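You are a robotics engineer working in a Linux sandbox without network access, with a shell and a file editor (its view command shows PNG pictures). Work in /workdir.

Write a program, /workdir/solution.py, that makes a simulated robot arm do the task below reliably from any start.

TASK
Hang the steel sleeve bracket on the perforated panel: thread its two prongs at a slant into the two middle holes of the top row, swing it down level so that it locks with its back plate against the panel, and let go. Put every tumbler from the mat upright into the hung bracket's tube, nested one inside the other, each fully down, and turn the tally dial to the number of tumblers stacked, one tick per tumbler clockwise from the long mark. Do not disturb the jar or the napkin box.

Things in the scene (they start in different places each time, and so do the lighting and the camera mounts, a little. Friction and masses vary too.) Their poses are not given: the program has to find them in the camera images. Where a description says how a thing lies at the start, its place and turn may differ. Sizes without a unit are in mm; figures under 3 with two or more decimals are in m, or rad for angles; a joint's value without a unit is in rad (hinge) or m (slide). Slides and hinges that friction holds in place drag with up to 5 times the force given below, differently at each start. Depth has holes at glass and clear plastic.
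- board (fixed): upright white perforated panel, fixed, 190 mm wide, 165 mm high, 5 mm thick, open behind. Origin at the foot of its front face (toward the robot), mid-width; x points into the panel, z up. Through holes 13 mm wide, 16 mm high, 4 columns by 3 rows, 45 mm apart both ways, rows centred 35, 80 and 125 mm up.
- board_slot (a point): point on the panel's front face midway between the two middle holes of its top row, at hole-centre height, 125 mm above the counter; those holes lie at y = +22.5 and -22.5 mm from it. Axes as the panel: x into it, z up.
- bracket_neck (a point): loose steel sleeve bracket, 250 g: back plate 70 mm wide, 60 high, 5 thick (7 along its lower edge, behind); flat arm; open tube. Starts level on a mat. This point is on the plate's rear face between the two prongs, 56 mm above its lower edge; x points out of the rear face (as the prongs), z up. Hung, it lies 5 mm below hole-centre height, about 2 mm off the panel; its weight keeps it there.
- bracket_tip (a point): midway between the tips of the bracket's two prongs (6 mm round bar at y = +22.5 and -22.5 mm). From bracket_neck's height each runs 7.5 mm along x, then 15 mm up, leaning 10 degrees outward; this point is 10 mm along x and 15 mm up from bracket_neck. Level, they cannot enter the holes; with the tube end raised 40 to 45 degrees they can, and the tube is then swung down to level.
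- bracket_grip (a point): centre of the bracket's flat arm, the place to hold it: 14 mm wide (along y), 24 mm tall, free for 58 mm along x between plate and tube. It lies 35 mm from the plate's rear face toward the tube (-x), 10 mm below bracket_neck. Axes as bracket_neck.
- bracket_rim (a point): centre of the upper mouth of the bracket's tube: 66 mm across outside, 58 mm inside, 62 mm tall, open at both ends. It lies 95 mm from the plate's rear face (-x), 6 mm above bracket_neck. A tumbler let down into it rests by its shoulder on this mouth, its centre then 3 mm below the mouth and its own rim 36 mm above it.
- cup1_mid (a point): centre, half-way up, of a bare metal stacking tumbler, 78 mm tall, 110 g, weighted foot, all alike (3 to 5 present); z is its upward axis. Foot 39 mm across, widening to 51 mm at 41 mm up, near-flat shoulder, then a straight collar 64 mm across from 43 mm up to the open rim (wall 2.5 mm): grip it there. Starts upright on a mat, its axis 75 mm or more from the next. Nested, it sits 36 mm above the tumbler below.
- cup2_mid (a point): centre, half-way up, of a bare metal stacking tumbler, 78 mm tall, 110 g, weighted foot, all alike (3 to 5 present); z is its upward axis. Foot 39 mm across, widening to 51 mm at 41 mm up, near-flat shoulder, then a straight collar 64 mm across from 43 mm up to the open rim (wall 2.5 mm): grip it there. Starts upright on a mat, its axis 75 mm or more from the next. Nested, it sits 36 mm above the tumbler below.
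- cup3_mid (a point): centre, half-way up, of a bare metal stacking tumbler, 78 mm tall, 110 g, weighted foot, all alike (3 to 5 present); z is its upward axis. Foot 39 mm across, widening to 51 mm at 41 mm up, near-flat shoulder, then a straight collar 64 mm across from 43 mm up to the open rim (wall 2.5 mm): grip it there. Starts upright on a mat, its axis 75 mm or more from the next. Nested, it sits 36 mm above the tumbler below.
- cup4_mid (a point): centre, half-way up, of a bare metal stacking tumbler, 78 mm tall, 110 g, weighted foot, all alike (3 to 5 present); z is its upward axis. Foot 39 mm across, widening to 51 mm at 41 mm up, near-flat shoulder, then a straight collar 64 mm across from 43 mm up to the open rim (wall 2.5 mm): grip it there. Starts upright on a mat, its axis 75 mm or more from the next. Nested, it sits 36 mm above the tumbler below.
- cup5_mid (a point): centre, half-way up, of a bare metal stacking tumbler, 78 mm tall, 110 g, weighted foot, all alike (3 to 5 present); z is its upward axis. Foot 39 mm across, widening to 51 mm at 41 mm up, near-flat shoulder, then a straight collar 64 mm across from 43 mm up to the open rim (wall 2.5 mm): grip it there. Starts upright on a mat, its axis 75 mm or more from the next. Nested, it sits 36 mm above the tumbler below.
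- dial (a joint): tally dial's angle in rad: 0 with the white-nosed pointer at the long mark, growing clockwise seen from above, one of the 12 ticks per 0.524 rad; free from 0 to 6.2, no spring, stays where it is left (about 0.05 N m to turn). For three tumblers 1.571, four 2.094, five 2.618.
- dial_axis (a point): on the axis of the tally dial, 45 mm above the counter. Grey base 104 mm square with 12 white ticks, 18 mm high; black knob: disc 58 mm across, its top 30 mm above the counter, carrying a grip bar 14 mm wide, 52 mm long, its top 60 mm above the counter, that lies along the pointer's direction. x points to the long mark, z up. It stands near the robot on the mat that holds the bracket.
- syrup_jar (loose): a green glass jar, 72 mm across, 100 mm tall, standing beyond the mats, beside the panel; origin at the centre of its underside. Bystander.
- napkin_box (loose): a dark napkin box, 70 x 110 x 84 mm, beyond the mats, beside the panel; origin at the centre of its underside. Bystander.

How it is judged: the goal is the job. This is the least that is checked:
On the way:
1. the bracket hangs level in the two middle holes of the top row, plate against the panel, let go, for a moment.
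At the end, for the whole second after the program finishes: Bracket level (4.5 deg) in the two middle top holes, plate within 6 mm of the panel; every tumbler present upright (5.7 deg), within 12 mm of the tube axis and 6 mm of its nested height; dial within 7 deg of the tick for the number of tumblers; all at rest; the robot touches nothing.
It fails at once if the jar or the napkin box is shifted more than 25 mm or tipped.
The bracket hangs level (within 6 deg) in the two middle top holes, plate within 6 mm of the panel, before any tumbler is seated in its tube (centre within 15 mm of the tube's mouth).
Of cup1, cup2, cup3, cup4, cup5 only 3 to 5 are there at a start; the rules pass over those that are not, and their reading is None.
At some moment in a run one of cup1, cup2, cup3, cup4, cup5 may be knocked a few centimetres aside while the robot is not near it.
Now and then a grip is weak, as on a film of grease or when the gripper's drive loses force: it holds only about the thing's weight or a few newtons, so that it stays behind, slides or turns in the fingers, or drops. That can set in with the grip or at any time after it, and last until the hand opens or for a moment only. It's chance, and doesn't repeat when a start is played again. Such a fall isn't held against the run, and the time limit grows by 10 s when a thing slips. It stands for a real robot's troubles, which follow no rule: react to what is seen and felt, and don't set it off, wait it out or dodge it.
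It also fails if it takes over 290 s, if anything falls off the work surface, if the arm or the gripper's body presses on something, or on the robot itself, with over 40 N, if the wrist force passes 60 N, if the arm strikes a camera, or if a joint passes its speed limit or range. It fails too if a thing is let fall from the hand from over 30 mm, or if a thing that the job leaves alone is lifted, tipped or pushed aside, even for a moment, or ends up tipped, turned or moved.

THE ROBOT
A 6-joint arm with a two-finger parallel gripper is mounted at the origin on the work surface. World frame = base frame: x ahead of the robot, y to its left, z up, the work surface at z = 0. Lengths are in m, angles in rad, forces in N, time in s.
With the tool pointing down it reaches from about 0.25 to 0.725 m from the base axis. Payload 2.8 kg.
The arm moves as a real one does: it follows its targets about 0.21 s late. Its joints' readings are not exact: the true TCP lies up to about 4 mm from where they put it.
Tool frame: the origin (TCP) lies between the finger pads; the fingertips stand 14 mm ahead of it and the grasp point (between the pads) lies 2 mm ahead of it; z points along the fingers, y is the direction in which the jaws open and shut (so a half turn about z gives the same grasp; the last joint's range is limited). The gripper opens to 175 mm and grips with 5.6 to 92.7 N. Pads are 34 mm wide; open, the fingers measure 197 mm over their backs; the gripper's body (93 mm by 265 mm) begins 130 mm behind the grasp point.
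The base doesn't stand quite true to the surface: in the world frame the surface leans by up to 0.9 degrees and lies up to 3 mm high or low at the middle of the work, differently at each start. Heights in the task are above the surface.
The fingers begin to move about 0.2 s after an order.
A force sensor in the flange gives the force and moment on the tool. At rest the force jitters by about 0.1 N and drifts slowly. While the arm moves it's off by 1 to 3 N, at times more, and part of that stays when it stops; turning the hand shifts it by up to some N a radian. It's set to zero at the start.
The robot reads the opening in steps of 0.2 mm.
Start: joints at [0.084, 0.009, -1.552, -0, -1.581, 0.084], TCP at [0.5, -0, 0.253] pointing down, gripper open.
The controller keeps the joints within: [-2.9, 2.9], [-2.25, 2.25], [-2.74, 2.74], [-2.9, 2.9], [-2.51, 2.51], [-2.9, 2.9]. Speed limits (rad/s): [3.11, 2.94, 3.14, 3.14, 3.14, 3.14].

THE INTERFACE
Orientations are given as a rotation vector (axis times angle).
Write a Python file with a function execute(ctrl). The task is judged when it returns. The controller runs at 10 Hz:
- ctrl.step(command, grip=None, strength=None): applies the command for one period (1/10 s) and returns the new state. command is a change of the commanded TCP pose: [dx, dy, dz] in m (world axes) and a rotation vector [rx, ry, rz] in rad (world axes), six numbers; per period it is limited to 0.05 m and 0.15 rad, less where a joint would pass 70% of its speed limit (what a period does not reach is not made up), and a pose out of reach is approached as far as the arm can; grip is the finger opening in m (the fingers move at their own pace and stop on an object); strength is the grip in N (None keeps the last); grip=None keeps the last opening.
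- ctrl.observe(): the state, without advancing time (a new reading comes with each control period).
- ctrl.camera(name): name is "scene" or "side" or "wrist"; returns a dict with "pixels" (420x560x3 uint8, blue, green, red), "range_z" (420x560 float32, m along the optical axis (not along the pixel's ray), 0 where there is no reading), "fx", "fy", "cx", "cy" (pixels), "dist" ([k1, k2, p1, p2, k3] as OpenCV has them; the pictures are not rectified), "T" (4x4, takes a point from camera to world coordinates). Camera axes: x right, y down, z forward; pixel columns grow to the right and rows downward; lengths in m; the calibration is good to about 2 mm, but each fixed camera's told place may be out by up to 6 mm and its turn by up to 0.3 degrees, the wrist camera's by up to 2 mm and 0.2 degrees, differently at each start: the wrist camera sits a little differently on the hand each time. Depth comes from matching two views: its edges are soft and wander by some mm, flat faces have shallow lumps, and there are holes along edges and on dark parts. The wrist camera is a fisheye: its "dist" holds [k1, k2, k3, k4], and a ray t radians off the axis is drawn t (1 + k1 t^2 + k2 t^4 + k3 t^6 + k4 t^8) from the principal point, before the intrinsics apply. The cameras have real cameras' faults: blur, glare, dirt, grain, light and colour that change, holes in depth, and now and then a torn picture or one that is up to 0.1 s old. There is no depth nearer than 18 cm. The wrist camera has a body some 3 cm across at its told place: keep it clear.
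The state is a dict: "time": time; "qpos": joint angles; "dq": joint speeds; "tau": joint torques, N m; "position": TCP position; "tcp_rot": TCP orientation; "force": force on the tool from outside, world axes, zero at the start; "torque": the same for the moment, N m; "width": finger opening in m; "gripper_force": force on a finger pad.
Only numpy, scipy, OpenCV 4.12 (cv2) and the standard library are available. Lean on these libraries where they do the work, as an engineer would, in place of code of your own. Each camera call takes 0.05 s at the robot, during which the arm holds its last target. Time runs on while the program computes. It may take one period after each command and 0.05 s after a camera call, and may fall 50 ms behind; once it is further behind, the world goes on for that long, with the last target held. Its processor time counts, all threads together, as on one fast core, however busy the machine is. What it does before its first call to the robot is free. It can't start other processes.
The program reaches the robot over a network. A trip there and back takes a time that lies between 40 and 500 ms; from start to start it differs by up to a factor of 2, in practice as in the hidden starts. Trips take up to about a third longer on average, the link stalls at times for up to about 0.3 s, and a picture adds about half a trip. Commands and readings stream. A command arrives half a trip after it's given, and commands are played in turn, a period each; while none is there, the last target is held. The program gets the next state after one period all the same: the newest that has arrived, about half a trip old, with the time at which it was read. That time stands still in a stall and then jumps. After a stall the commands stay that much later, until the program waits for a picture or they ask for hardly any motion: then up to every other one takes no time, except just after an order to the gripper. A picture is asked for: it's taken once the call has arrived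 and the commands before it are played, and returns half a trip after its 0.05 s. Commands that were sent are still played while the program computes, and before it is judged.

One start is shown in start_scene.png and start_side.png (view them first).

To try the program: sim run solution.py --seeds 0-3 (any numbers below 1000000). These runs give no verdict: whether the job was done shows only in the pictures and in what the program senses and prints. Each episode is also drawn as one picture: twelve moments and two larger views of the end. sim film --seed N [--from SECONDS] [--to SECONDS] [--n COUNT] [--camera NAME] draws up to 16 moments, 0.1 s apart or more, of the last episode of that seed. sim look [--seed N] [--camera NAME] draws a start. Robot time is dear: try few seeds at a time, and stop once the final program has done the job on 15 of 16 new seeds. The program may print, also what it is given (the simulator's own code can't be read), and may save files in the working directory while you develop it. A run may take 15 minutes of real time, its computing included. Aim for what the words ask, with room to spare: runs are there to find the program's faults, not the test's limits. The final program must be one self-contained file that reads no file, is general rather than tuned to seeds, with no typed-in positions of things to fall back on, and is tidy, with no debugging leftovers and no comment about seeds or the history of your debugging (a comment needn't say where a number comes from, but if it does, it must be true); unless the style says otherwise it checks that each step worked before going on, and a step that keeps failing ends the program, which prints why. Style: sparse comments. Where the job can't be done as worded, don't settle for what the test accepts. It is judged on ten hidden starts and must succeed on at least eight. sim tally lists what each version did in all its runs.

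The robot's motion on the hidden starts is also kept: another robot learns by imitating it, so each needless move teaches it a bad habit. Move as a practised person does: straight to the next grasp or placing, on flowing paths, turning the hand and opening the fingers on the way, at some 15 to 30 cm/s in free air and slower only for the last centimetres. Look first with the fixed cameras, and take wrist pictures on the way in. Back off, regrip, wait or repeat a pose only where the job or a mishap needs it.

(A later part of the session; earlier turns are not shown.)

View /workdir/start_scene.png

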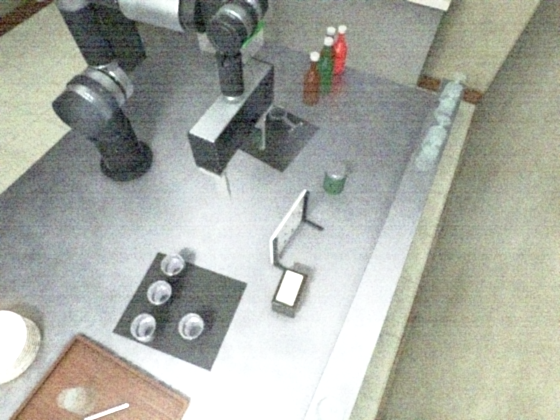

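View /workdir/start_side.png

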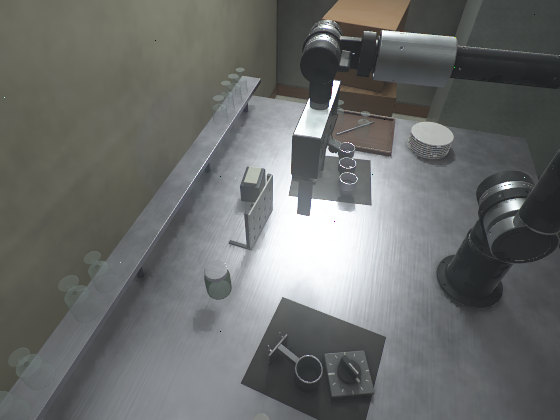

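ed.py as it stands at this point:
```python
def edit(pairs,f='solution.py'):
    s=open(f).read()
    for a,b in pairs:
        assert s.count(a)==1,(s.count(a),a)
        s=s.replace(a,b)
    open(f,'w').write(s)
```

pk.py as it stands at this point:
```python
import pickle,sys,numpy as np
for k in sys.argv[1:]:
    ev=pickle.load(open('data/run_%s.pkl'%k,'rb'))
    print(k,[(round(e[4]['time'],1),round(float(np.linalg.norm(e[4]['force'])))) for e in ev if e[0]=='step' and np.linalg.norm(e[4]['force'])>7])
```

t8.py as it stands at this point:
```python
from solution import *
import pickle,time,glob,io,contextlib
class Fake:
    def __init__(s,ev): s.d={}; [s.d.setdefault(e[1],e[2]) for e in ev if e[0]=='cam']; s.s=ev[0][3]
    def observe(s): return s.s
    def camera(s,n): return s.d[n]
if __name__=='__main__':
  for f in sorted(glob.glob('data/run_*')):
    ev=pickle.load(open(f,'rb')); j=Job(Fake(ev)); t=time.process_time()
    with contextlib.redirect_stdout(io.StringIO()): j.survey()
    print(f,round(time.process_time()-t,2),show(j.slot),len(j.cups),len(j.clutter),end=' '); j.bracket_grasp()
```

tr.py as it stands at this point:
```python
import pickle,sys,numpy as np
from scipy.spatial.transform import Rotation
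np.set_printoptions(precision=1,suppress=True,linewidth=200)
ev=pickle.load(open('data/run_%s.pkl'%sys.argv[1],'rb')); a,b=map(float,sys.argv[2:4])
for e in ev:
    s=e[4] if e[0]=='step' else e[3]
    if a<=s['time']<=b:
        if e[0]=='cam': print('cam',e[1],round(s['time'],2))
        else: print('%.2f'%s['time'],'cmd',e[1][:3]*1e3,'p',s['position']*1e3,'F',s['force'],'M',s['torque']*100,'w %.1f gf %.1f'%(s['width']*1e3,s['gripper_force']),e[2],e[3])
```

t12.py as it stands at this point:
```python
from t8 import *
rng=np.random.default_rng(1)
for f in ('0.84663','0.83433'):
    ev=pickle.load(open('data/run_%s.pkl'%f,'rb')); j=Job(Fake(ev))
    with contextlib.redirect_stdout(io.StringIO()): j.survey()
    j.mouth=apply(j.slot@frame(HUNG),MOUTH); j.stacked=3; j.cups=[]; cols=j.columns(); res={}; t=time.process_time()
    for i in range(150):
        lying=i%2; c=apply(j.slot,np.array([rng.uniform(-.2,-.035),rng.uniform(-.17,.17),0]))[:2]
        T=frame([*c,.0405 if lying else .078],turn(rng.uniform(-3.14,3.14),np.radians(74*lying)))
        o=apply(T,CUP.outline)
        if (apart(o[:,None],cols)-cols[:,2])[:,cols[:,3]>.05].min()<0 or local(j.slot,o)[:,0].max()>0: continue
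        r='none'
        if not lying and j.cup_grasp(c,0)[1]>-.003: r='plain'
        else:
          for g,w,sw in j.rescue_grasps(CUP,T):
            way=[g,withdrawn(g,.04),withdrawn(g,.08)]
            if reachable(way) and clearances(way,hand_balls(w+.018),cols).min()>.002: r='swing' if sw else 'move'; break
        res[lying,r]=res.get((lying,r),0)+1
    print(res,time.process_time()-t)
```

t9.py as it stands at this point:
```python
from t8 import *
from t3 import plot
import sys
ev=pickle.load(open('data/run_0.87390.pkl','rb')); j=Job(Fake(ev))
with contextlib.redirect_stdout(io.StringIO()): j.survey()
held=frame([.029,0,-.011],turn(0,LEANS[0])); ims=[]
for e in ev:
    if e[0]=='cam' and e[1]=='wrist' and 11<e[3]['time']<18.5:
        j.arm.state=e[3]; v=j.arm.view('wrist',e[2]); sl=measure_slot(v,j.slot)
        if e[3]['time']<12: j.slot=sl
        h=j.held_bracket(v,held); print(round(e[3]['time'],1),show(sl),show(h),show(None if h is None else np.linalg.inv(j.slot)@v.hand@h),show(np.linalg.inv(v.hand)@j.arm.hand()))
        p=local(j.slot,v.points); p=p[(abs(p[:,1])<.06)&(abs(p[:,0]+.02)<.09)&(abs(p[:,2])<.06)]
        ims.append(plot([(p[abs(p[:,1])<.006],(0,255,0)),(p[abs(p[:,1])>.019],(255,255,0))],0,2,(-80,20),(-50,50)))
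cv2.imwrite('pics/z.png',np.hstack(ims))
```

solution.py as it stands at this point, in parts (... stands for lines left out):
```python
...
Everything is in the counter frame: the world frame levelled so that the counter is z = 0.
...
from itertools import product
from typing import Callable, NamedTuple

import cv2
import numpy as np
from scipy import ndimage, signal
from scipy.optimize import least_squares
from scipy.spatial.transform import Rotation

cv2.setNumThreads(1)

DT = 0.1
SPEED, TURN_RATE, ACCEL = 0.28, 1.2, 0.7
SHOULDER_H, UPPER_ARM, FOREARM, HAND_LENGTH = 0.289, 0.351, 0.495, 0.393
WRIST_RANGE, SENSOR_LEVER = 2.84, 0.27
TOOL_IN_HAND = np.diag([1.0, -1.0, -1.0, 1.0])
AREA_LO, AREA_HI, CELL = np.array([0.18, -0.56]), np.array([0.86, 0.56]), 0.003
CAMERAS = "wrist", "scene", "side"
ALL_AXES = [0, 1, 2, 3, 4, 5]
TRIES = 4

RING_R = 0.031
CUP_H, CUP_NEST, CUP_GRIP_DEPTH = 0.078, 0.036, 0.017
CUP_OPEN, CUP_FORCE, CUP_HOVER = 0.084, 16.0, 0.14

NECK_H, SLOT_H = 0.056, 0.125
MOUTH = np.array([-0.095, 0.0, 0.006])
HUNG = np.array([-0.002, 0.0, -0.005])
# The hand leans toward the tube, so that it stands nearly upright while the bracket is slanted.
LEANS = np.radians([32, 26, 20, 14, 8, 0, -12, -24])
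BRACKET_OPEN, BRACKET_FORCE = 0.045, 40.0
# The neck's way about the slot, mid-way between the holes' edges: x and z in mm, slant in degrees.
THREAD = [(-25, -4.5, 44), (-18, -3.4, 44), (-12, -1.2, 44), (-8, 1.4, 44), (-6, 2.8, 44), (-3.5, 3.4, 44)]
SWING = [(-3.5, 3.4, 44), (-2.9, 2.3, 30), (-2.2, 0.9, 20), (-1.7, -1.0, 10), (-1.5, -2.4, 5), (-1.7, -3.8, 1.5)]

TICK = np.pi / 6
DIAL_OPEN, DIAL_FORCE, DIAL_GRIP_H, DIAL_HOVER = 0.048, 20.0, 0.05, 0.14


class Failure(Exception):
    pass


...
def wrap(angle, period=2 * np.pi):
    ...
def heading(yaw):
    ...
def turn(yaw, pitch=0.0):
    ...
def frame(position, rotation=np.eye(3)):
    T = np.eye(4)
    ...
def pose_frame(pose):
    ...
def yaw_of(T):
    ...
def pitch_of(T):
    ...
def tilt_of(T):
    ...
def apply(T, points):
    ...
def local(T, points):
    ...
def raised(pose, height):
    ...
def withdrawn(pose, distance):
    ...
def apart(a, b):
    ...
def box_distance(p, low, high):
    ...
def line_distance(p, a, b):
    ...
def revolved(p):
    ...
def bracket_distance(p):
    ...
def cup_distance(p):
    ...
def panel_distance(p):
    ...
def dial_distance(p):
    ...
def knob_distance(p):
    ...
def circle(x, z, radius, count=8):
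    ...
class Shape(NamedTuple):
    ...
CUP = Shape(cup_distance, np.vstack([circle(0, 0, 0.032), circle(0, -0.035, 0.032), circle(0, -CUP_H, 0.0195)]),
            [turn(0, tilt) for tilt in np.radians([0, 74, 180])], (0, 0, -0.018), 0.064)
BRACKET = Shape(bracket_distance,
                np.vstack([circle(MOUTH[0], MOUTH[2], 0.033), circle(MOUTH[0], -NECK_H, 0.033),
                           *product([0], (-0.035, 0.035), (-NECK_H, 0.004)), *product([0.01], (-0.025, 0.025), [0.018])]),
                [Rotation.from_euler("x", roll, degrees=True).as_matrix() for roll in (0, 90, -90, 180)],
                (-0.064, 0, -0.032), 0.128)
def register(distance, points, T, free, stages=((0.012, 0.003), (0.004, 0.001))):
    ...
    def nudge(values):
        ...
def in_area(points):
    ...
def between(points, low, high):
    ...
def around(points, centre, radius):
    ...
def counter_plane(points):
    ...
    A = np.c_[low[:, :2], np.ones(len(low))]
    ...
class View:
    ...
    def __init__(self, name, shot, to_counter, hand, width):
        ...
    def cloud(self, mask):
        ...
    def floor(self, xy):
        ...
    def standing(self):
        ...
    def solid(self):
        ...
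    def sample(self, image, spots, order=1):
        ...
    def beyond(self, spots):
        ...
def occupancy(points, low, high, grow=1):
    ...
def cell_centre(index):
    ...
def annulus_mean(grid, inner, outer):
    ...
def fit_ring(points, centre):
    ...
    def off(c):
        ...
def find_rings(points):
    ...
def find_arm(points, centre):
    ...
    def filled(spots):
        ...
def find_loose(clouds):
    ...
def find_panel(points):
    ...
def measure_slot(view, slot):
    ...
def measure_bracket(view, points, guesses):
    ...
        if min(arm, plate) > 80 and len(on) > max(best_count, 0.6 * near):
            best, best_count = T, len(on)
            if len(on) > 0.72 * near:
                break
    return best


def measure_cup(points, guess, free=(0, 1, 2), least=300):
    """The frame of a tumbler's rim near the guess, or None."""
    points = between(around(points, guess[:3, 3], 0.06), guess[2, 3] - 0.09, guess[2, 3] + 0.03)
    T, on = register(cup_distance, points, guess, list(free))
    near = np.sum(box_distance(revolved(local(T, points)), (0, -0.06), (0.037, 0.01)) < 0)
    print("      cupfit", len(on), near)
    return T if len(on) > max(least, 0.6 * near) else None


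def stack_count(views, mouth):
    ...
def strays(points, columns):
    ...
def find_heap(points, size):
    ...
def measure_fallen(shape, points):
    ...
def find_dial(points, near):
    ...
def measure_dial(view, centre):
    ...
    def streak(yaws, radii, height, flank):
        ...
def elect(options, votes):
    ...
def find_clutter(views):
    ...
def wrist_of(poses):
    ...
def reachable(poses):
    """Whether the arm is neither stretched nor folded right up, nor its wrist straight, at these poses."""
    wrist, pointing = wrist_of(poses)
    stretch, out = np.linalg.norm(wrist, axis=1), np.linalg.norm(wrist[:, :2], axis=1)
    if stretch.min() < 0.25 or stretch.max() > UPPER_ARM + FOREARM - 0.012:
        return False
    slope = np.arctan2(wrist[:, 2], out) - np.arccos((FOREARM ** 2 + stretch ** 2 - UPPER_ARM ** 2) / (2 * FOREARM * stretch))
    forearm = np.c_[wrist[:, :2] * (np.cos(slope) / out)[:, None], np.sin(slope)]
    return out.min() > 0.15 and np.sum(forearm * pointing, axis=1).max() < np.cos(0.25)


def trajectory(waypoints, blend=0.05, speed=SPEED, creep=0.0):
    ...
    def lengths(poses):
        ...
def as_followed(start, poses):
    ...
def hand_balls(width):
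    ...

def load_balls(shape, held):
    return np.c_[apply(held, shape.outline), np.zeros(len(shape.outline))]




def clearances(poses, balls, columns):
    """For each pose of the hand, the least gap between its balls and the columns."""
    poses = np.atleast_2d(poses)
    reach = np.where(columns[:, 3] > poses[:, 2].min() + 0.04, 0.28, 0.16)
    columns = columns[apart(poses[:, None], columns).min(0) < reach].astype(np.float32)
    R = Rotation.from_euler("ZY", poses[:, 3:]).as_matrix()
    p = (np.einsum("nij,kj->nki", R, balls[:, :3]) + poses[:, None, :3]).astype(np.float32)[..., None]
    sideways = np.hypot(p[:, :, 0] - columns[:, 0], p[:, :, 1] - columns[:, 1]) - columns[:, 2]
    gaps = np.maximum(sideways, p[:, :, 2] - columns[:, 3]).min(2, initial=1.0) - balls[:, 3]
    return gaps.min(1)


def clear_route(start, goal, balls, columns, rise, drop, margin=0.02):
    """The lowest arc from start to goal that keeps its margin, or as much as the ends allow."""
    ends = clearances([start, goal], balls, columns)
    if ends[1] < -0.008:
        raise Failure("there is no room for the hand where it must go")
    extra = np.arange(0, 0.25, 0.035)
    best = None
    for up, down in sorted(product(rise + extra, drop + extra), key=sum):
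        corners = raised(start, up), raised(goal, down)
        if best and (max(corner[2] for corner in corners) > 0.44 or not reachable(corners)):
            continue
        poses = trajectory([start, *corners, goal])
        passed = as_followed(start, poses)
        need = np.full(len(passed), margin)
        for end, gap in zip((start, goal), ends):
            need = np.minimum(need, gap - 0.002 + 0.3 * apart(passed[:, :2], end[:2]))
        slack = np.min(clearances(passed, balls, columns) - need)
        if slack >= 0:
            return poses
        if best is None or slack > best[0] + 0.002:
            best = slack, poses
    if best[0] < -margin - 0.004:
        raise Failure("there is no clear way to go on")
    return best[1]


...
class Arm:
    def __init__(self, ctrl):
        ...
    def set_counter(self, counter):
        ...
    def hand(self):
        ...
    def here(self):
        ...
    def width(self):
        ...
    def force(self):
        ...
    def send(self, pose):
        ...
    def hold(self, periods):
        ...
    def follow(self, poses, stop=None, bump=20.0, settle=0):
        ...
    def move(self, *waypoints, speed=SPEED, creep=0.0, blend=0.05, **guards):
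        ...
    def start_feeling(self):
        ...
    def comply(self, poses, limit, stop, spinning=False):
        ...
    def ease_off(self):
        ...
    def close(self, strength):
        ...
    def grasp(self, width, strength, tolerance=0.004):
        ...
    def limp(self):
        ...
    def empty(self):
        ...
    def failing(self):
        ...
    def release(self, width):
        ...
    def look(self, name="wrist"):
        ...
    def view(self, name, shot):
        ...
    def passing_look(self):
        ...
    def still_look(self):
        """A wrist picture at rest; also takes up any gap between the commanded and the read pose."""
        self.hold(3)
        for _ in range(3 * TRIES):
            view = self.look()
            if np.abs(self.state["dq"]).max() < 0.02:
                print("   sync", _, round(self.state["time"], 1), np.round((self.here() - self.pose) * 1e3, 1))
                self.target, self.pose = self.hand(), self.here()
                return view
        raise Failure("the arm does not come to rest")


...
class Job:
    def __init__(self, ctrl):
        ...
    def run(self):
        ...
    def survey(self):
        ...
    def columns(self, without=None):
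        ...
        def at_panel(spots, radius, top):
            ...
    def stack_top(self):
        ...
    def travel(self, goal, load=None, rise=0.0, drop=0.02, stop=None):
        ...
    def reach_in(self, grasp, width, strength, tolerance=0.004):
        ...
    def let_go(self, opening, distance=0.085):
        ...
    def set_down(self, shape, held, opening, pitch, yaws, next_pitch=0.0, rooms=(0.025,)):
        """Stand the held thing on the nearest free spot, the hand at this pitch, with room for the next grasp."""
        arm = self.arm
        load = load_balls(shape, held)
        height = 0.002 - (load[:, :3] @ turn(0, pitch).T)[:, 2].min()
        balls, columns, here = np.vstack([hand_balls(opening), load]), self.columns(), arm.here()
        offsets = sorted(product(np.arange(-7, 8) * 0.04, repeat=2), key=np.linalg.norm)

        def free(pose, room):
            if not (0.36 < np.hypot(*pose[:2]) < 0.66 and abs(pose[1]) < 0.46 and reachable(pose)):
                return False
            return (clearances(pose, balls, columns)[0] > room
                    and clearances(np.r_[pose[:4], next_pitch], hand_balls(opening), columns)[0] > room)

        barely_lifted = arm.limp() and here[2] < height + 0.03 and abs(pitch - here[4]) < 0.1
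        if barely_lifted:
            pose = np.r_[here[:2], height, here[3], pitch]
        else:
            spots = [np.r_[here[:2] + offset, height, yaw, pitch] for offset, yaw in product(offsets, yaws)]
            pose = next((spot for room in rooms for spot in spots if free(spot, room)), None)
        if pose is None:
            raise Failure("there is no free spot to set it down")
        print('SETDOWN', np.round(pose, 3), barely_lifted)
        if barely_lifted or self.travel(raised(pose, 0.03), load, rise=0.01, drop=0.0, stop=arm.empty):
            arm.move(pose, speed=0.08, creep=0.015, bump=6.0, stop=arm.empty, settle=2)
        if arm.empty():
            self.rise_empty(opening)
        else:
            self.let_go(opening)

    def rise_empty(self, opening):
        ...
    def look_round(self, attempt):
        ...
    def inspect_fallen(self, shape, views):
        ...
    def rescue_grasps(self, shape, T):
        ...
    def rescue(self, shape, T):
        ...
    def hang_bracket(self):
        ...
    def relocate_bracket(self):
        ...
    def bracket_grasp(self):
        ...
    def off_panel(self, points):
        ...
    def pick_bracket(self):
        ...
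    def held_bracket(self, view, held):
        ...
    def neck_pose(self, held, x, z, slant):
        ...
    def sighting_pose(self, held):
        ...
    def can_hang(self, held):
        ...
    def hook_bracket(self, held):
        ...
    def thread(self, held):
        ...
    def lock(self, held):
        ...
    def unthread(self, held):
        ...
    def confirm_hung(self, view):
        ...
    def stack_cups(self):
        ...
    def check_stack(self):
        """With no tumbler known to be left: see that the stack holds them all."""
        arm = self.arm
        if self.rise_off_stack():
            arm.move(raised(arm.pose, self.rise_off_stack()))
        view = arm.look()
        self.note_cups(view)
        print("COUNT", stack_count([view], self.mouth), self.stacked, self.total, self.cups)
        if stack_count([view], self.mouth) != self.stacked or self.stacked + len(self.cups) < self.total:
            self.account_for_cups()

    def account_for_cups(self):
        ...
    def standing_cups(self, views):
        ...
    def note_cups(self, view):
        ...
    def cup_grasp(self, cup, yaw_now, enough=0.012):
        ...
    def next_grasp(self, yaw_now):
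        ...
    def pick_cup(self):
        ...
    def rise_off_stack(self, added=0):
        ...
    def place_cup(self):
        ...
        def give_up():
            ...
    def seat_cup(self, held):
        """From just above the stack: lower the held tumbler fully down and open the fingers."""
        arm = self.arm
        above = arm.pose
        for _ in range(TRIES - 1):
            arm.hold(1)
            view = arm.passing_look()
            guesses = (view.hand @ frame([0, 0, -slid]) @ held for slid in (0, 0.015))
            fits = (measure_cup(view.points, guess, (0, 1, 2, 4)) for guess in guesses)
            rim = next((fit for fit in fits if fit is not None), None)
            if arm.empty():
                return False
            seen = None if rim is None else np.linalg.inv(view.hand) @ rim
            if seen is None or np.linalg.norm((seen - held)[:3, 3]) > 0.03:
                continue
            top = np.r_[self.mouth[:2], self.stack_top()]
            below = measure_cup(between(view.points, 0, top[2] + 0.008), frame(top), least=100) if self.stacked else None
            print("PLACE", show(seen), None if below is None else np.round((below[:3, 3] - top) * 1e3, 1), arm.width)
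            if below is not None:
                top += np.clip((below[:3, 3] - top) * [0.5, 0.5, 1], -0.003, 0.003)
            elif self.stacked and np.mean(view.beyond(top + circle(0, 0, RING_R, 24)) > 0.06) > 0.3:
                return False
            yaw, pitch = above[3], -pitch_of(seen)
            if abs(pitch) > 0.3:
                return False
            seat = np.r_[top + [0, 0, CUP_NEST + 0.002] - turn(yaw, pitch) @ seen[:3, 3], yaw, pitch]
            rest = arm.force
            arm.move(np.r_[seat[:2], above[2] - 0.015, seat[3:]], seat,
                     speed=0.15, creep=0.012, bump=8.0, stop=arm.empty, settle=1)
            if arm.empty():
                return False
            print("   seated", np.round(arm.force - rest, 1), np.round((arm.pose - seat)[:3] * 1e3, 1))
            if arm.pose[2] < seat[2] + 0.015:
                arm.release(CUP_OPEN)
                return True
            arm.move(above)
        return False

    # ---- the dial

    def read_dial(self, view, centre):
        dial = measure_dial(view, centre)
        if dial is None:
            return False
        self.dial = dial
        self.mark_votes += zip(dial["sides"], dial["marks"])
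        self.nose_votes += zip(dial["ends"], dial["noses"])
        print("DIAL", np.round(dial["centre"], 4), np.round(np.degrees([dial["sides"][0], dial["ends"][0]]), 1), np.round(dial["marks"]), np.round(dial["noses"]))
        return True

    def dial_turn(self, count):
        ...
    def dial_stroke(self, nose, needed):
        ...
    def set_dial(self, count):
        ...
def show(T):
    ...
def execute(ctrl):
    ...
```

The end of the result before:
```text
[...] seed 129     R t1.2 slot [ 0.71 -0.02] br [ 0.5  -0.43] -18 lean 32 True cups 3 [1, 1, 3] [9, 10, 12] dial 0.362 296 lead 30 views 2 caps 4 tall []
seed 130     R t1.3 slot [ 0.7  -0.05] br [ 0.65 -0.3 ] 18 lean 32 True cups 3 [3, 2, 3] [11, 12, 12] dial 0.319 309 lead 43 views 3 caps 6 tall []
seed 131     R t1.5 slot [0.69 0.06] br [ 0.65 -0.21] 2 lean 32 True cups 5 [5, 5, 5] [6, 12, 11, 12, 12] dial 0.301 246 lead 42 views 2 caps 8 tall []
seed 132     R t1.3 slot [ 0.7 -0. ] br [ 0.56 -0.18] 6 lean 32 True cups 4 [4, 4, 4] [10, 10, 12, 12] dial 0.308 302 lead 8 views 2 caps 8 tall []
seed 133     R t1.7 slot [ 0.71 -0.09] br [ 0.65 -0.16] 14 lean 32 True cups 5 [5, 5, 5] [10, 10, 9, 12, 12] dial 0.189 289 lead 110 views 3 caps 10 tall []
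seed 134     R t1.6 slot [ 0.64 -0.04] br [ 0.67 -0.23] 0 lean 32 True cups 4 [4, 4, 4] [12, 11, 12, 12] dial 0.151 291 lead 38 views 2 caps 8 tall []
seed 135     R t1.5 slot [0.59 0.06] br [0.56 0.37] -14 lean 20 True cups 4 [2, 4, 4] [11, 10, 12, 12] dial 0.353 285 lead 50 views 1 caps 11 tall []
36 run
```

```bash
cd /workdir; python3 - <<'E'
from ed import edit
edit([
("stretch.min() < 0.25","stretch.min() < 0.23"),("out.min() > 0.15","out.min() > 0.13"),
("""    def read_dial(self, view, centre):
        dial = measure_dial(view, centre)
        if dial is None:
            return False
        self.dial = dial
""","""    def read_dial(self, view, centre, votes_only=False):
        dial = measure_dial(view, centre)
        if dial is None:
            return False
        if not votes_only:
            self.dial = dial
"""),
("""        print("COUNT",""","""        if self.dial_turn(0)[2] < 30:
            self.read_dial(view, self.dial["centre"], votes_only=True)
        print("COUNT","""),
])
E
rm data/run_*; cat solution.py logw.py > dev.py; sim run dev.py --seeds 108,116,119,135 | grep -v -E 'seated|LEAN|cupfit'
```

```text
seed 108: ran (59.7 s, 0.89 s of it while the program computed)
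  peaks (forces smoothed over 0.04 s; joint_speed as a share of its limit): {'wrist_N': 35.94, 'joint_speed': 0.54}
  printed:
    DIAL [ 0.3147 -0.3517] [57.5 73.1] [ -3. -26.  -9.   5.] [-12. -18.]
    DIAL [ 0.3075 -0.3568] [  62.5 -104.2] [ 2.  2. -6.  0.] [-9. 41.]
    SURVEY [492.3, -390.1, 56.0, -4.0, 0.0, 0.0] [501.3, -89.1, 125.0, 3.4, 0.0, 0.0] [[0.485, 0.38], [0.43, 0.192], [0.35, 0.355], [0.395, 0.275]]
       sync 1 7.0 [ 0.3 -0.6  0.6 -1.4 -0.8]
    HELD [28.2, 0.8, -11.4, -0.3, 32.3, -0.6] 39.95822846889496 True
    SLOT [501.0, -90.1, 125.7, 3.4, 0.0, 0.0]
    LOCK [-1.8, 0.7, -3.4, 0.0, 1.7, -0.2]
    HUNG [-2.0, 0.3, -5.0, -0.3, -0.2, -0.0]
    CUP 15.5 [ 0.43   0.192  0.14  -0.289  0.   ] [436.9, 192.4, 79.0, 0.0, 0.0, 0.0] -0.29 0.006
    SETDOWN [ 0.437  0.193  0.063 -0.288  0.   ] True
       sync 0 19.4 [-0.2  0.4 -1.1  1.   0.4]
    CUP 20.1 [ 0.44   0.195  0.14  -0.202  0.   ] [438.3, 194.8, 79.0, 0.0, 0.0, 0.0] -0.2 0.006
    PLACE [-0.7, 0.5, 11.0, 0.0, -0.2, 0.0] None 0.062244
    CUP 27.2 [ 0.394  0.271  0.14  -0.115  0.   ] [391.2, 271.2, 79.1, 0.0, 0.0, 0.0] -0.11 0.006
    PLACE [-0.7, 0.5, 14.3, 0.0, -0.2, 0.0] [-0.3 -0.  -1.1] 0.06411599999999999
    CUP 35.0 [0.348 0.35  0.14  0.06  0.   ] [346.8, 351.8, 79.2, 0.0, 0.0, 0.0] 0.06 0.006
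    PLACE [-0.3, 0.6, 14.4, 0.0, -0.2, 0.0] [-0.5 -0.1  0.7] 0.063804
    CUP 43.3 [0.482 0.382 0.14  0.06  0.   ] [483.6, 381.9, 78.4, 0.0, 0.0, 0.0] 0.06 0.006
    PLACE [-0.2, 0.6, 14.5, -0.0, 0.0, -0.0] [-0.5 -0.   0.1] 0.06318
    DIAL [ 0.3124 -0.3568] [  63.5 -101.2] [ 0. -1.  0. 80.] [  2. 104.]
    COUNT 4 4 4 []
    DIAL [ 0.3136 -0.3589] [63. 77.] [-30.  -5.  -2.  68.] [144.  -6.]
    TURN [ 77.02047412 135.97952588] 150.48077
    DIAL [ 0.3142 -0.3571] [  61.5 -148. ] [ -0.   0. -13.  78.] [160.  -2.]
    TURN [-147.98142786   -0.51857214] 169.72608947753906
    done: 4 tumblers stacked and tallied
    log 0.83502
seed 116: ran (64.38 s, 1.07 s of it while the program computed)
  peaks (forces smoothed over 0.04 s; joint_speed as a share of its limit): {'wrist_N': 21.03, 'joint_speed': 0.54}
  printed:
    DIAL [ 0.4315 -0.1729] [46.  75.3] [55.  3. -5. -4.] [82. -5.]
    DIAL [ 0.4275 -0.171 ] [  46.  -103.6] [28. -1.  2. -1.] [ 5. 18.]
    DIAL [ 0.4344 -0.1549] [ 65.  158.1] [-8. 38.  0.  0.] [ -4. -36.]
    SURVEY [600.7, -88.8, 56.0, 8.0, 0.0, 0.0] [685.0, -146.1, 125.0, -5.4, 0.0, 0.0] [[0.571, 0.09], [0.682, 0.146], [0.557, 0.168], [0.65, 0.236], [0.539, 0.269]]
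       sync 2 6.5 [ 0.   0.2  0.4  0.3 -0.4]
    HELD [28.4, 1.5, -10.4, -0.2, 32.0, -0.2] 39.99824345111847 True
    SLOT [684.1, -146.6, 126.0, -5.4, 0.0, 0.0]
    LOCK [-1.8, -0.5, -3.6, -0.3, 1.8, -0.0]
    HUNG [-1.8, -0.3, -5.3, -0.1, 0.0, 0.0]
    DIAL [ 0.4341 -0.1748] [45.5 75.7] [18. -3.  4.  1.] [142.   1.]
    TURN [ 75.66159283 179.83840717] 60.120216
    DIAL [ 0.432  -0.1699] [  44.5 -106.1] [104.  -2.   0.  -7.] [156.   0.]
    TURN [-106.13817721    0.63817721] 164.31924
    CUP 23.9 [ 0.571  0.09   0.14  -0.793  0.   ] [570.0, 89.3, 78.5, 0.0, 0.0, 0.0] -0.79 0.006
    PLACE [-1.0, 1.5, 16.3, 0.0, -3.1, -0.0] None 0.06473999999999999
    CUP 30.4 [ 0.682  0.144  0.14  -0.182  0.   ] [682.2, 146.8, 77.8, 0.0, 0.0, 0.0] -0.18 0.006
    PLACE [-1.4, 1.6, 16.3, -0.0, -3.0, 0.0] [-1.3  0.  -3.8] 0.06473999999999999
    CUP 37.6 [ 0.557  0.168  0.14  -0.095  0.   ] [556.0, 169.7, 78.4, 0.0, 0.0, 0.0] -0.09 0.006
    SETDOWN [ 0.556  0.169  0.063 -0.095  0.   ] True
       sync 0 41.4 [ 0.  -0.2 -1.   0.3 -0.1]
    CUP 41.8 [ 0.557  0.172  0.14  -0.095  0.   ] [556.0, 171.3, 78.5, 0.0, 0.0, 0.0] -0.09 0.006
    PLACE [-1.3, 1.5, 15.7, 0.0, -3.5, -0.0] [-1.8 -0.3 -3.6] 0.062244
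    CUP 49.3 [ 0.649  0.236  0.14  -0.095  0.   ] [649.4, 237.5, 77.8, 0.0, 0.0, 0.0] -0.09 0.006
    PLACE [-1.6, 1.6, 15.4, 0.0, -2.8, 0.0] [-1.9  0.1 -3.4] 0.06318
    CUP 56.9 [ 0.578  0.214  0.14  -0.531  0.   ] [577.0, 212.9, 77.5, 0.0, 0.0, 0.0] -0.53 0.006
    PLACE [-1.4, 1.7, 15.0, -0.0, -3.2, 0.0] [-1.7  0.1 -1.9] 0.062244
    COUNT 5 5 5 []
    done: 5 tumblers stacked and tallied
    log 0.85715
seed 119: ran (5.86 s, 0.38 s of it while the program computed)
  peaks (forces smoothed over 0.04 s; joint_speed as a share of its limit): {'wrist_N': 5.86, 'joint_speed': 0.3}
  printed:
    DIAL [ 0.4163 -0.3181] [  69.  -170.7] [3. 0. 0. 7.] [-4.  6.]
    DIAL [ 0.412  -0.3294] [68.5  7.2] [-1.  0. -1. 22.] [30.  7.]
    SURVEY [603.2, -347.1, 56.0, -2.0, 0.0, 0.0] [675.4, -98.9, 125.0, -6.4, 0.0, 0.0] [[0.602, 0.146], [0.494, 0.291], [0.491, 0.198]]
    stopped: there is no clear way to go on
    log 0.84874
seed 135: ran (56.49 s, 0.79 s of it while the program computed)
  peaks (forces smoothed over 0.04 s; joint_speed as a share of its limit): {'wrist_N': 17.87, 'joint_speed': 0.58}
  printed:
    DIAL [0.3586 0.3786] [18.  92.8] [50. -1. -1.  0.] [132. -20.]
    SURVEY [555.8, 374.7, 56.0, -14.0, 0.0, 0.0] [590.9, 56.9, 125.0, 2.6, 0.0, 0.0] [[0.477, -0.29], [0.474, -0.386], [0.366, -0.442], [0.364, -0.35]]
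       sync 1 7.2 [ 0.5  0.5  0.7  0.9 -1.3]
    HELD [34.3, 1.0, -6.4, -0.2, 20.4, -0.2] 39.98942792415619 True
    SLOT [591.4, 56.9, 126.0, 2.6, 0.0, 0.0]
    LOCK [-2.4, -0.4, -3.6, -0.1, 1.8, 0.2]
    HUNG [-2.4, -0.7, -5.5, -0.1, -0.2, -0.0]
    CUP 15.7 [ 0.477 -0.29   0.14   0.045  0.   ] [476.5, -291.1, 80.5, 0.0, 0.0, 0.0] 0.05 0.006
    PLACE [-0.3, 1.0, 16.5, 0.0, -0.1, -0.0] None 0.064584
    CUP 23.2 [ 0.364 -0.35   0.14   0.656  0.   ] [362.3, -356.4, 80.6, 0.0, 0.0, 0.0] 0.74 0.0057
    PLACE [-0.1, 0.9, 17.0, -0.0, 0.1, 0.0] [-0.5 -0.2 -1.6] 0.062244
    CUP 31.6 [ 0.473 -0.388  0.14   0.045  0.   ] [473.3, -388.6, 78.7, 0.0, 0.0, 0.0] 0.05 0.006
    PLACE [-0.4, 0.9, 16.4, -0.0, -0.3, -0.0] [-1.2  0.1  0.3] 0.064428
    CUP 39.9 [ 0.366 -0.442  0.14   0.045  0.   ] [363.0, -449.2, 81.4, 0.0, 0.0, 0.0] 0.05 0.006
    PLACE [-1.1, 0.8, 17.3, -0.0, -3.2, -0.0] [-2.4 -1.5  0.4] 0.062868
    COUNT 4 4 4 []
    DIAL [0.3654 0.3727] [18.  95.4] [ 31. -13.  -6. -45.] [83.  1.]
    TURN [ 95.44018724 162.55981276] 80.88179016113281
    DIAL [0.3634 0.3751] [  18.  -103.2] [ 85.   2.   0. -27.] [177.  -1.]
    TURN [-103.17225884    1.17225884] 163.32108
    done: 4 tumblers stacked and tallied
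    log 0.87205
seed 108 drawn, picture: /workdir/pics/film_68_108.png
seed 116 drawn, picture: /workdir/pics/film_68_116.png
seed 119 drawn, picture: /workdir/pics/film_68_119.png
seed 135 drawn, picture: /workdir/pics/film_68_135.png
4 run
```

```bash
cd /workdir; python3 pk.py 0.83502 0.85715| cut -c1-1200; cat > t13.py <<'E'
from t8 import *
import solution
np.set_printoptions(precision=3,suppress=True,linewidth=200)
ev=pickle.load(open('data/run_0.84874.pkl','rb')); j=Job(Fake(ev)); j.survey()
g=j.bracket_grasp(); held=np.linalg.inv(pose_frame(g))@j.bracket; goal=j.sighting_pose(held)
balls=np.vstack([hand_balls(.014),load_balls(BRACKET,held)]); cols=j.columns()
print(g,goal,clearances([g,goal],balls,cols))
for up,dn in((.08,0),(.115,.035),(.15,.07)):
    p=as_followed(g,trajectory([g,raised(g,up),raised(goal,dn),goal])); print(np.round(clearances(p,balls,cols)*1e3),np.round(apart(p,g)*1e3),sep='\n')
print(j.clutter[np.argsort(apart(j.clutter,g))[:8]])
E
python3 t13.py
```

```text
0.83502 [(17.9, 32), (18.0, 34), (18.1, 37), (21.6, 7), (21.7, 7), (21.8, 7), (28.7, 8), (28.8, 8), (28.9, 8), (36.6, 7), (36.6, 7), (54.1, 11), (54.2, 11), (54.3, 11), (54.5, 11), (54.6, 11), (54.7, 11), (54.8, 11), (54.8, 10), (54.8, 10), (55.0, 11), (55.2, 12), (55.3, 11), (55.4, 11), (55.5, 12), (55.6, 8), (55.7, 7)]
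0.85715 [(16.9, 22), (17.0, 22), (17.1, 22), (17.2, 22), (17.3, 22), (17.4, 22), (17.5, 23), (17.6, 15), (17.7, 10), (18.0, 8), (18.1, 9), (18.2, 10), (18.3, 10), (18.4, 9), (18.5, 8), (19.9, 7), (20.0, 9), (20.1, 9), (20.2, 10), (20.3, 10), (25.4, 8), (25.5, 8), (25.6, 7), (31.8, 7), (31.9, 7), (32.0, 7), (43.2, 8), (43.3, 8), (43.4, 8), (50.7, 7), (50.7, 7), (50.9, 8), (51.0, 8), (58.4, 8), (58.5, 8)]
DIAL [ 0.416 -0.318] [  69.  -170.7] [3. 0. 0. 7.] [-4.  6.]
DIAL [ 0.412 -0.329] [68.5  7.2] [-1.  0. -1. 22.] [31.  7.]
SURVEY [603.2, -347.1, 56.0, -2.0, 0.0, 0.0] [675.4, -98.9, 125.0, -6.4, 0.0, 0.0] [[0.602, 0.146], [0.494, 0.291], [0.491, 0.198]]
LEAN [    4.     4.     4.     4.     4.     4.     4. -1000.]
[ 0.573 -0.346  0.049 -0.035 -0.559] [ 0.566 -0.087  0.146 -0.112 -0.559] [0.075 0.068]
[75. 75. 75. 75. 75. 75. 74. 75. 60. 52. 54. 58. 60. 63. 66. 67. 68. 68. 68. 68.]
[  0.   0.   0.   1.  11.  30.  53.  77. 103. 129. 155. 182. 207. 227. 242. 252. 256. 258. 259. 259.]
[75. 75. 75. 75. 75. 79. 80. 74. 75. 62. 53. 54. 58. 60. 64. 66. 67. 68. 68. 68. 68. 68.]
[  0.   0.   0.   0.   1.   9.  26.  48.  73.  99. 125. 151. 178. 205. 229. 246. 253. 257. 258. 259. 259. 259.]
[75. 75. 75. 75. 75. 85. 85. 81. 75. 75. 64. 61. 64. 67. 70. 67. 66. 67. 68. 68. 68. 68. 68. 68.]
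[  0.   0.   0.   0.   0.   1.   7.  23.  45.  70.  96. 123. 150. 177. 204. 230. 246. 254. 257. 258. 259. 259. 259. 260.]
[[ 0.696 -0.324  0.007  0.077]
 [ 0.696 -0.312  0.007  0.08 ]
 [ 0.696 -0.3    0.007  0.08 ]
 [ 0.708 -0.348  0.007  0.08 ]
 [ 0.708 -0.336  0.007  0.085]
 [ 0.696 -0.288  0.007  0.082]
 [ 0.708 -0.324  0.007  0.087]
 [ 0.708 -0.312  0.007  0.089]]
```

```bash
cd /workdir; python3 tr.py 0.84874 2.5 6 | cut -c1-125; python3 tr.py 0.83502 16.5 18.8 | cut -c1-125
```

```text
2.54 cmd [  0.2  -2.6 -10.3] p [ 524.8 -291.1  160.4] F [-0.2 -0.5  1.8] M [-2.3 89.3 -0.7] w 44.9 gf 0.0 0.045 16.0
2.66 cmd [ 0.   0.  -4.8] p [ 525.  -316.4  148.3] F [-0.8 -0.5  2. ] M [ -4.5 109.6  -4.4] w 44.9 gf 0.0 0.045 16.0
2.75 cmd [0. 0. 0.] p [ 525.  -331.5  139. ] F [-0.1 -1.5  0.3] M [ -9.5 117.4  -7. ] w 44.9 gf 0.0 0.045 16.0
cam wrist 2.99
3.14 cmd [ 2.1 -0.8 -4.1] p [ 528.5 -344.8  122.6] F [-0.6 -0.8  1.8] M [  4.9 112.    2.1] w 44.9 gf 0.0 0.045 16.0
3.24 cmd [ 5.  -1.8 -9.5] p [ 528.7 -344.9  121.9] F [-0.9 -0.2  2.4] M [  5.9 111.2   3.7] w 44.9 gf 0.0 0.045 16.0
3.33 cmd [  8.3  -1.9 -14.8] p [ 529.2 -345.6  120.2] F [-1.2  0.4  2.6] M [  6.5 108.6   3.7] w 44.9 gf 0.0 0.045 16.0
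3.45 cmd [ 10.6  -0.9 -17.5] p [ 530.6 -347.7  113.5] F [-0.7 -0.1  3. ] M [  3.5 113.7   1.3] w 44.9 gf 0.0 0.045 16.0
3.54 cmd [  7.9  -0.3 -12.6] p [ 534.8 -349.1  104. ] F [-0.5 -0.7  2.8] M [  6.6 116.1   2.9] w 44.9 gf 0.0 0.045 16.0
3.64 cmd [ 4.6 -0.2 -7.4] p [ 542.9 -350.4   90.7] F [-0.8 -0.6  2.9] M [  3.8 108.5   1.6] w 44.9 gf 0.0 0.045 16.0
3.74 cmd [ 2.5 -0.1 -4.1] p [ 551.1 -350.7   75.6] F [-0.3  0.1  1. ] M [  5.9 111.3   1.4] w 44.9 gf 0.0 0.045 16.0
3.84 cmd [ 2.1 -0.1 -3.3] p [ 557.8 -350.6   62.9] F [-1.1 -0.2  1.2] M [  6.5 114.    3.6] w 44.9 gf 0.0 0.045 16.0
3.94 cmd [0. 0. 0.] p [ 563.1 -350.8   55.5] F [-0.3 -0.5  0.7] M [  7.2 112.5   3.8] w 44.9 gf 0.0 0.0 40.0
4.04 cmd [0. 0. 0.] p [ 567.2 -351.2   51.7] F [ 0.1 -0.4  2.2] M [  4.8 108.9   2.2] w 44.9 gf 0.0 0.0 40.0
4.14 cmd [0. 0. 0.] p [ 569.6 -351.4   49.3] F [-0.8 -0.5  1.7] M [  6.3 110.8   3.5] w 44.9 gf 0.0 0.0 40.0
4.25 cmd [0. 0. 0.] p [ 570.7 -351.5   48.3] F [-0.7 -0.8  1.7] M [  6.6 111.2   2.9] w 31.2 gf 0.0 0.0 40.0
4.34 cmd [0. 0. 0.] p [ 571.1 -351.6   48.2] F [-1.8 -0.6  2.6] M [  8.5 113.    8.2] w 13.9 gf 40.0 0.0 40.0
4.43 cmd [0. 0. 0.] p [ 571.3 -351.7   48.2] F [-1.5 -0.8  3.2] M [  3.4 107.3   6. ] w 13.9 gf 40.0 0.0 40.0
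16.50 cmd [0. 0. 0.] p [434.9 192.7  74.5] F [ 0.4 -0.6  0.1] M [-3.6  3.2  0.3] w 83.9 gf 0.0 0.0 16.0
16.58 cmd [0. 0. 0.] p [435.5 192.7  70.1] F [ 0.6 -1.  -0.1] M [-2.8  2.   0.5] w 83.9 gf 0.0 0.0 16.0
16.68 cmd [0. 0. 0.] p [435.8 192.5  66.6] F [ 0.4 -0.2  0.2] M [-2.4  2.6  0.7] w 83.9 gf 0.0 0.0 16.0
16.80 cmd [0. 0. 0.] p [436.  192.5  64.8] F [ 0.7 -0.6  0.2] M [-3.2  3.1 -0.1] w 73.8 gf 0.0 0.0 16.0
16.89 cmd [0. 0. 0.] p [436.1 192.5  64.5] F [-0.7 -0.8  5.7] M [-7.9 30.   0.1] w 64.6 gf 16.0 0.0 16.0
17.00 cmd [0. 0. 0.] p [436.2 192.6  64.5] F [-0.6 -0.9  5.7] M [-22.7  31.   -0.3] w 64.6 gf 16.0 0.0 16.0
17.09 cmd [-0.1 -0.   5. ] p [436.3 192.7  64.5] F [ 0.1 -0.   0. ] M [-3.4  6.6 -4.1] w 64.0 gf 11.2 0.0 16.0
17.18 cmd [-0.2 -0.1 11.6] p [436.3 192.6  64. ] F [0.5 0.  0.6] M [ 5.1 -1.9  0.4] w 62.2 gf 8.9 0.0 16.0
17.29 cmd [ 0.1  0.2 -3.5] p [436.2 192.6  63.9] F [ 0.7 -0.2  0.1] M [0.5 0.1 0.5] w 62.2 gf 8.9 0.0 16.0
17.39 cmd [ 0.2  0.3 -4.3] p [434.1 191.4  65.5] F [ 0.7 -0.7 -2.8] M [-8.3  9.2  0.9] w 62.2 gf 8.9 0.0 16.0
17.50 cmd [ 0.2  0.3 -4.3] p [434.9 191.9  72.3] F [ 0.8 -0.4 -0.2] M [-0.6  0.4  0.7] w 62.2 gf 16.0 0.0 16.0
17.59 cmd [ 0.1  0.2 -3.5] p [436.  192.5  74.4] F [ 1.2  0.2 -0.7] M [ 1.  -3.2  0. ] w 62.2 gf 16.0 0.0 16.0
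17.70 cmd [0. 0. 0.] p [436.1 192.6  74.2] F [ 0.1 -0.9 -1.4] M [-6.4 10.4  0.3] w 62.2 gf 16.0 0.0 16.0
17.80 cmd [0. 0. 0.] p [437.4 193.2  71.8] F [ 1.4 -0.2  0.1] M [-0.9 -2.3  0.7] w 62.2 gf 16.0 0.0 16.0
17.90 cmd [0. 0. 0.] p [437.4 193.2  69.2] F [-2.4 -1.8 32.1] M [-63.7  82.4   0.8] w 62.2 gf 16.0 0.084 16.0
18.00 cmd [0. 0. 0.] p [437.4 193.2  69.2] F [-3.8 -3.2 33.7] M [-105.1  118.    -0.5] w 62.2 gf 16.0 0.084 16.0
18.10 cmd [0. 0. 0.] p [437.4 193.2  69.2] F [-4.9 -4.  36.3] M [-120.2  143.9   -1.5] w 62.2 gf 16.0 0.084 16.0
18.20 cmd [0. 0. 0.] p [437.7 193.4  67.3] F [ 0.6 -0.1 -0.7] M [-4.5  0.4  0.8] w 72.5 gf 0.0 0.084 16.0
18.29 cmd [-0.1 -0.   4.6] p [436.7 192.8  65.7] F [ 0.5 -0.8 -0.4] M [-4.4  3.6  1.5] w 82.4 gf 0.0 0.084 16.0
18.40 cmd [-0.2 -0.1 10.6] p [436.6 192.8  65.1] F [ 1.  -1.  -0.3] M [-3.4  1.6  0.7] w 83.8 gf 0.0 0.084 16.0
18.50 cmd [-0.3 -0.2 16.7] p [436.6 192.8  65.1] F [ 0.7 -0.9 -0.2] M [-3.7  2.3  0.3] w 83.9 gf 0.0 0.084 16.0
18.59 cmd [-0.3 -0.2 21.2] p [435.  191.9  66.5] F [ 0.2 -0.  -2.6] M [-3.9  5.8  0. ] w 83.9 gf 0.0 0.084 16.0
18.70 cmd [-0.3 -0.2 16.7] p [434.6 191.7  77. ] F [ 0.6 -0.7 -2.4] M [-3.6  2.5  0.3] w 83.9 gf 0.0 0.084 16.0
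18.80 cmd [-0.2 -0.1 10.6] p [435.5 192.3  93.4] F [ 0.9  0.8 -1.1] M [-1.5  0.5 -0. ] w 83.9 gf 0.0 0.084 16.0
```

```bash
cd /workdir; python3 - <<'E'
from ed import edit
s=open('solution.py').read()
a=s.index("def clearances("); b=s.index("def clear_route(")
s=s[:a]+'''def clearances(poses, balls, columns, horizon=0.09):
    """For each pose of the hand, the least gap between its balls and the columns, up to `horizon`."""
    poses = np.atleast_2d(poses)
    R = Rotation.from_euler("ZY", poses[:, 3:]).as_matrix()
    gaps = np.full(len(poses), horizon)
    for i, p in enumerate(np.einsum("nij,kj->nki", R, balls[:, :3]) + poses[:, None, :3]):
        outside = np.maximum(p[:, :2].min(0) - columns[:, :2], columns[:, :2] - p[:, :2].max(0)).max(1)
        near = columns[np.maximum(outside - columns[:, 2], p[:, 2].min() - columns[:, 3]) < horizon]
        sideways = cdist(p[:, :2], near[:, :2]) - near[:, 2]
        gaps[i] = (np.maximum(sideways, p[:, 2:] - near[:, 3]) - balls[:, 3:]).min(initial=horizon)
    return gaps


'''+s[b:]
open('solution.py','w').write(s)
edit([
("from scipy.spatial.transform","from scipy.spatial.distance import cdist\nfrom scipy.spatial.transform"),
("0.084, 16.0, 0.14","0.084, 13.0, 0.14"),
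("0.048, 20.0,","0.048, 18.0,"),
("""            arm.move(pose, speed=0.08, creep=0.015, bump=6.0, stop=arm.empty, settle=2)
""","""            # A light grip slides before the push on the counter grows large.
            arm.strength = CUP_FORCE
            arm.move(pose, speed=0.05, bump=6.0, stop=arm.empty, settle=2)
"""),
("measure_cup(view.points, guess, (0, 1, 2, 4))","measure_cup(view.points, guess)"),
("guess, free=(0, 1, 2), least=300","guess, least=300"),
("guess, list(free))","guess, [0, 1, 2])"),
("""            yaw, pitch = above[3], -pitch_of(seen)
            if abs(pitch) > 0.3:
                return False
            seat = np.r_[top + [0, 0, CUP_NEST + 0.002] - turn(yaw, pitch) @ seen[:3, 3], yaw, pitch]
""","""            seat = np.r_[top + [0, 0, CUP_NEST + 0.002] - turn(above[3]) @ seen[:3, 3], above[3:]]
"""),
('.max() < 0.02:','.max() < 0.025:'),
])
E
cat > t14.py <<'E'
from t8 import *
ims=[]
for f in ('0.83502','0.85715','0.87205'):
    ev=pickle.load(open('data/run_%s.pkl'%f,'rb'))
    S=[e[4] for e in ev if e[0]=='step']; P=np.array([s['position'] for s in S]); t=np.array([s['time'] for s in S])
    im=np.full((400,1700,3),255,np.uint8)
    k=np.r_[True,np.diff(t)>.05]; P,t=P[k],t[k]; v=np.r_[0,np.linalg.norm(np.diff(P,axis=0),axis=1)/np.diff(t)]
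    cv2.polylines(im,[np.c_[(.5-P[:,1])*500,390-P[:,2]*900].astype(np.int32)],False,(200,0,0),1)
    for y,c in((P[:,2],(200,0,0)),(v,(0,0,220))): cv2.polylines(im,[np.c_[520+t*18,390-y*900].astype(np.int32)],False,c,1)
    for g in(.1,.2,.3): cv2.line(im,(0,int(390-g*900)),(1700,int(390-g*900)),(220,)*3)
    ims.append(im)
cv2.imwrite('pics/z.png',np.vstack(ims))
E
python3 t14.py; python3 t12.py 2>&1 | tail -1
```

View /workdir/pics/z.png

```text
FileNotFoundError: [Errno 2] No such file or directory: 'data/run_0.84663.pkl'
```

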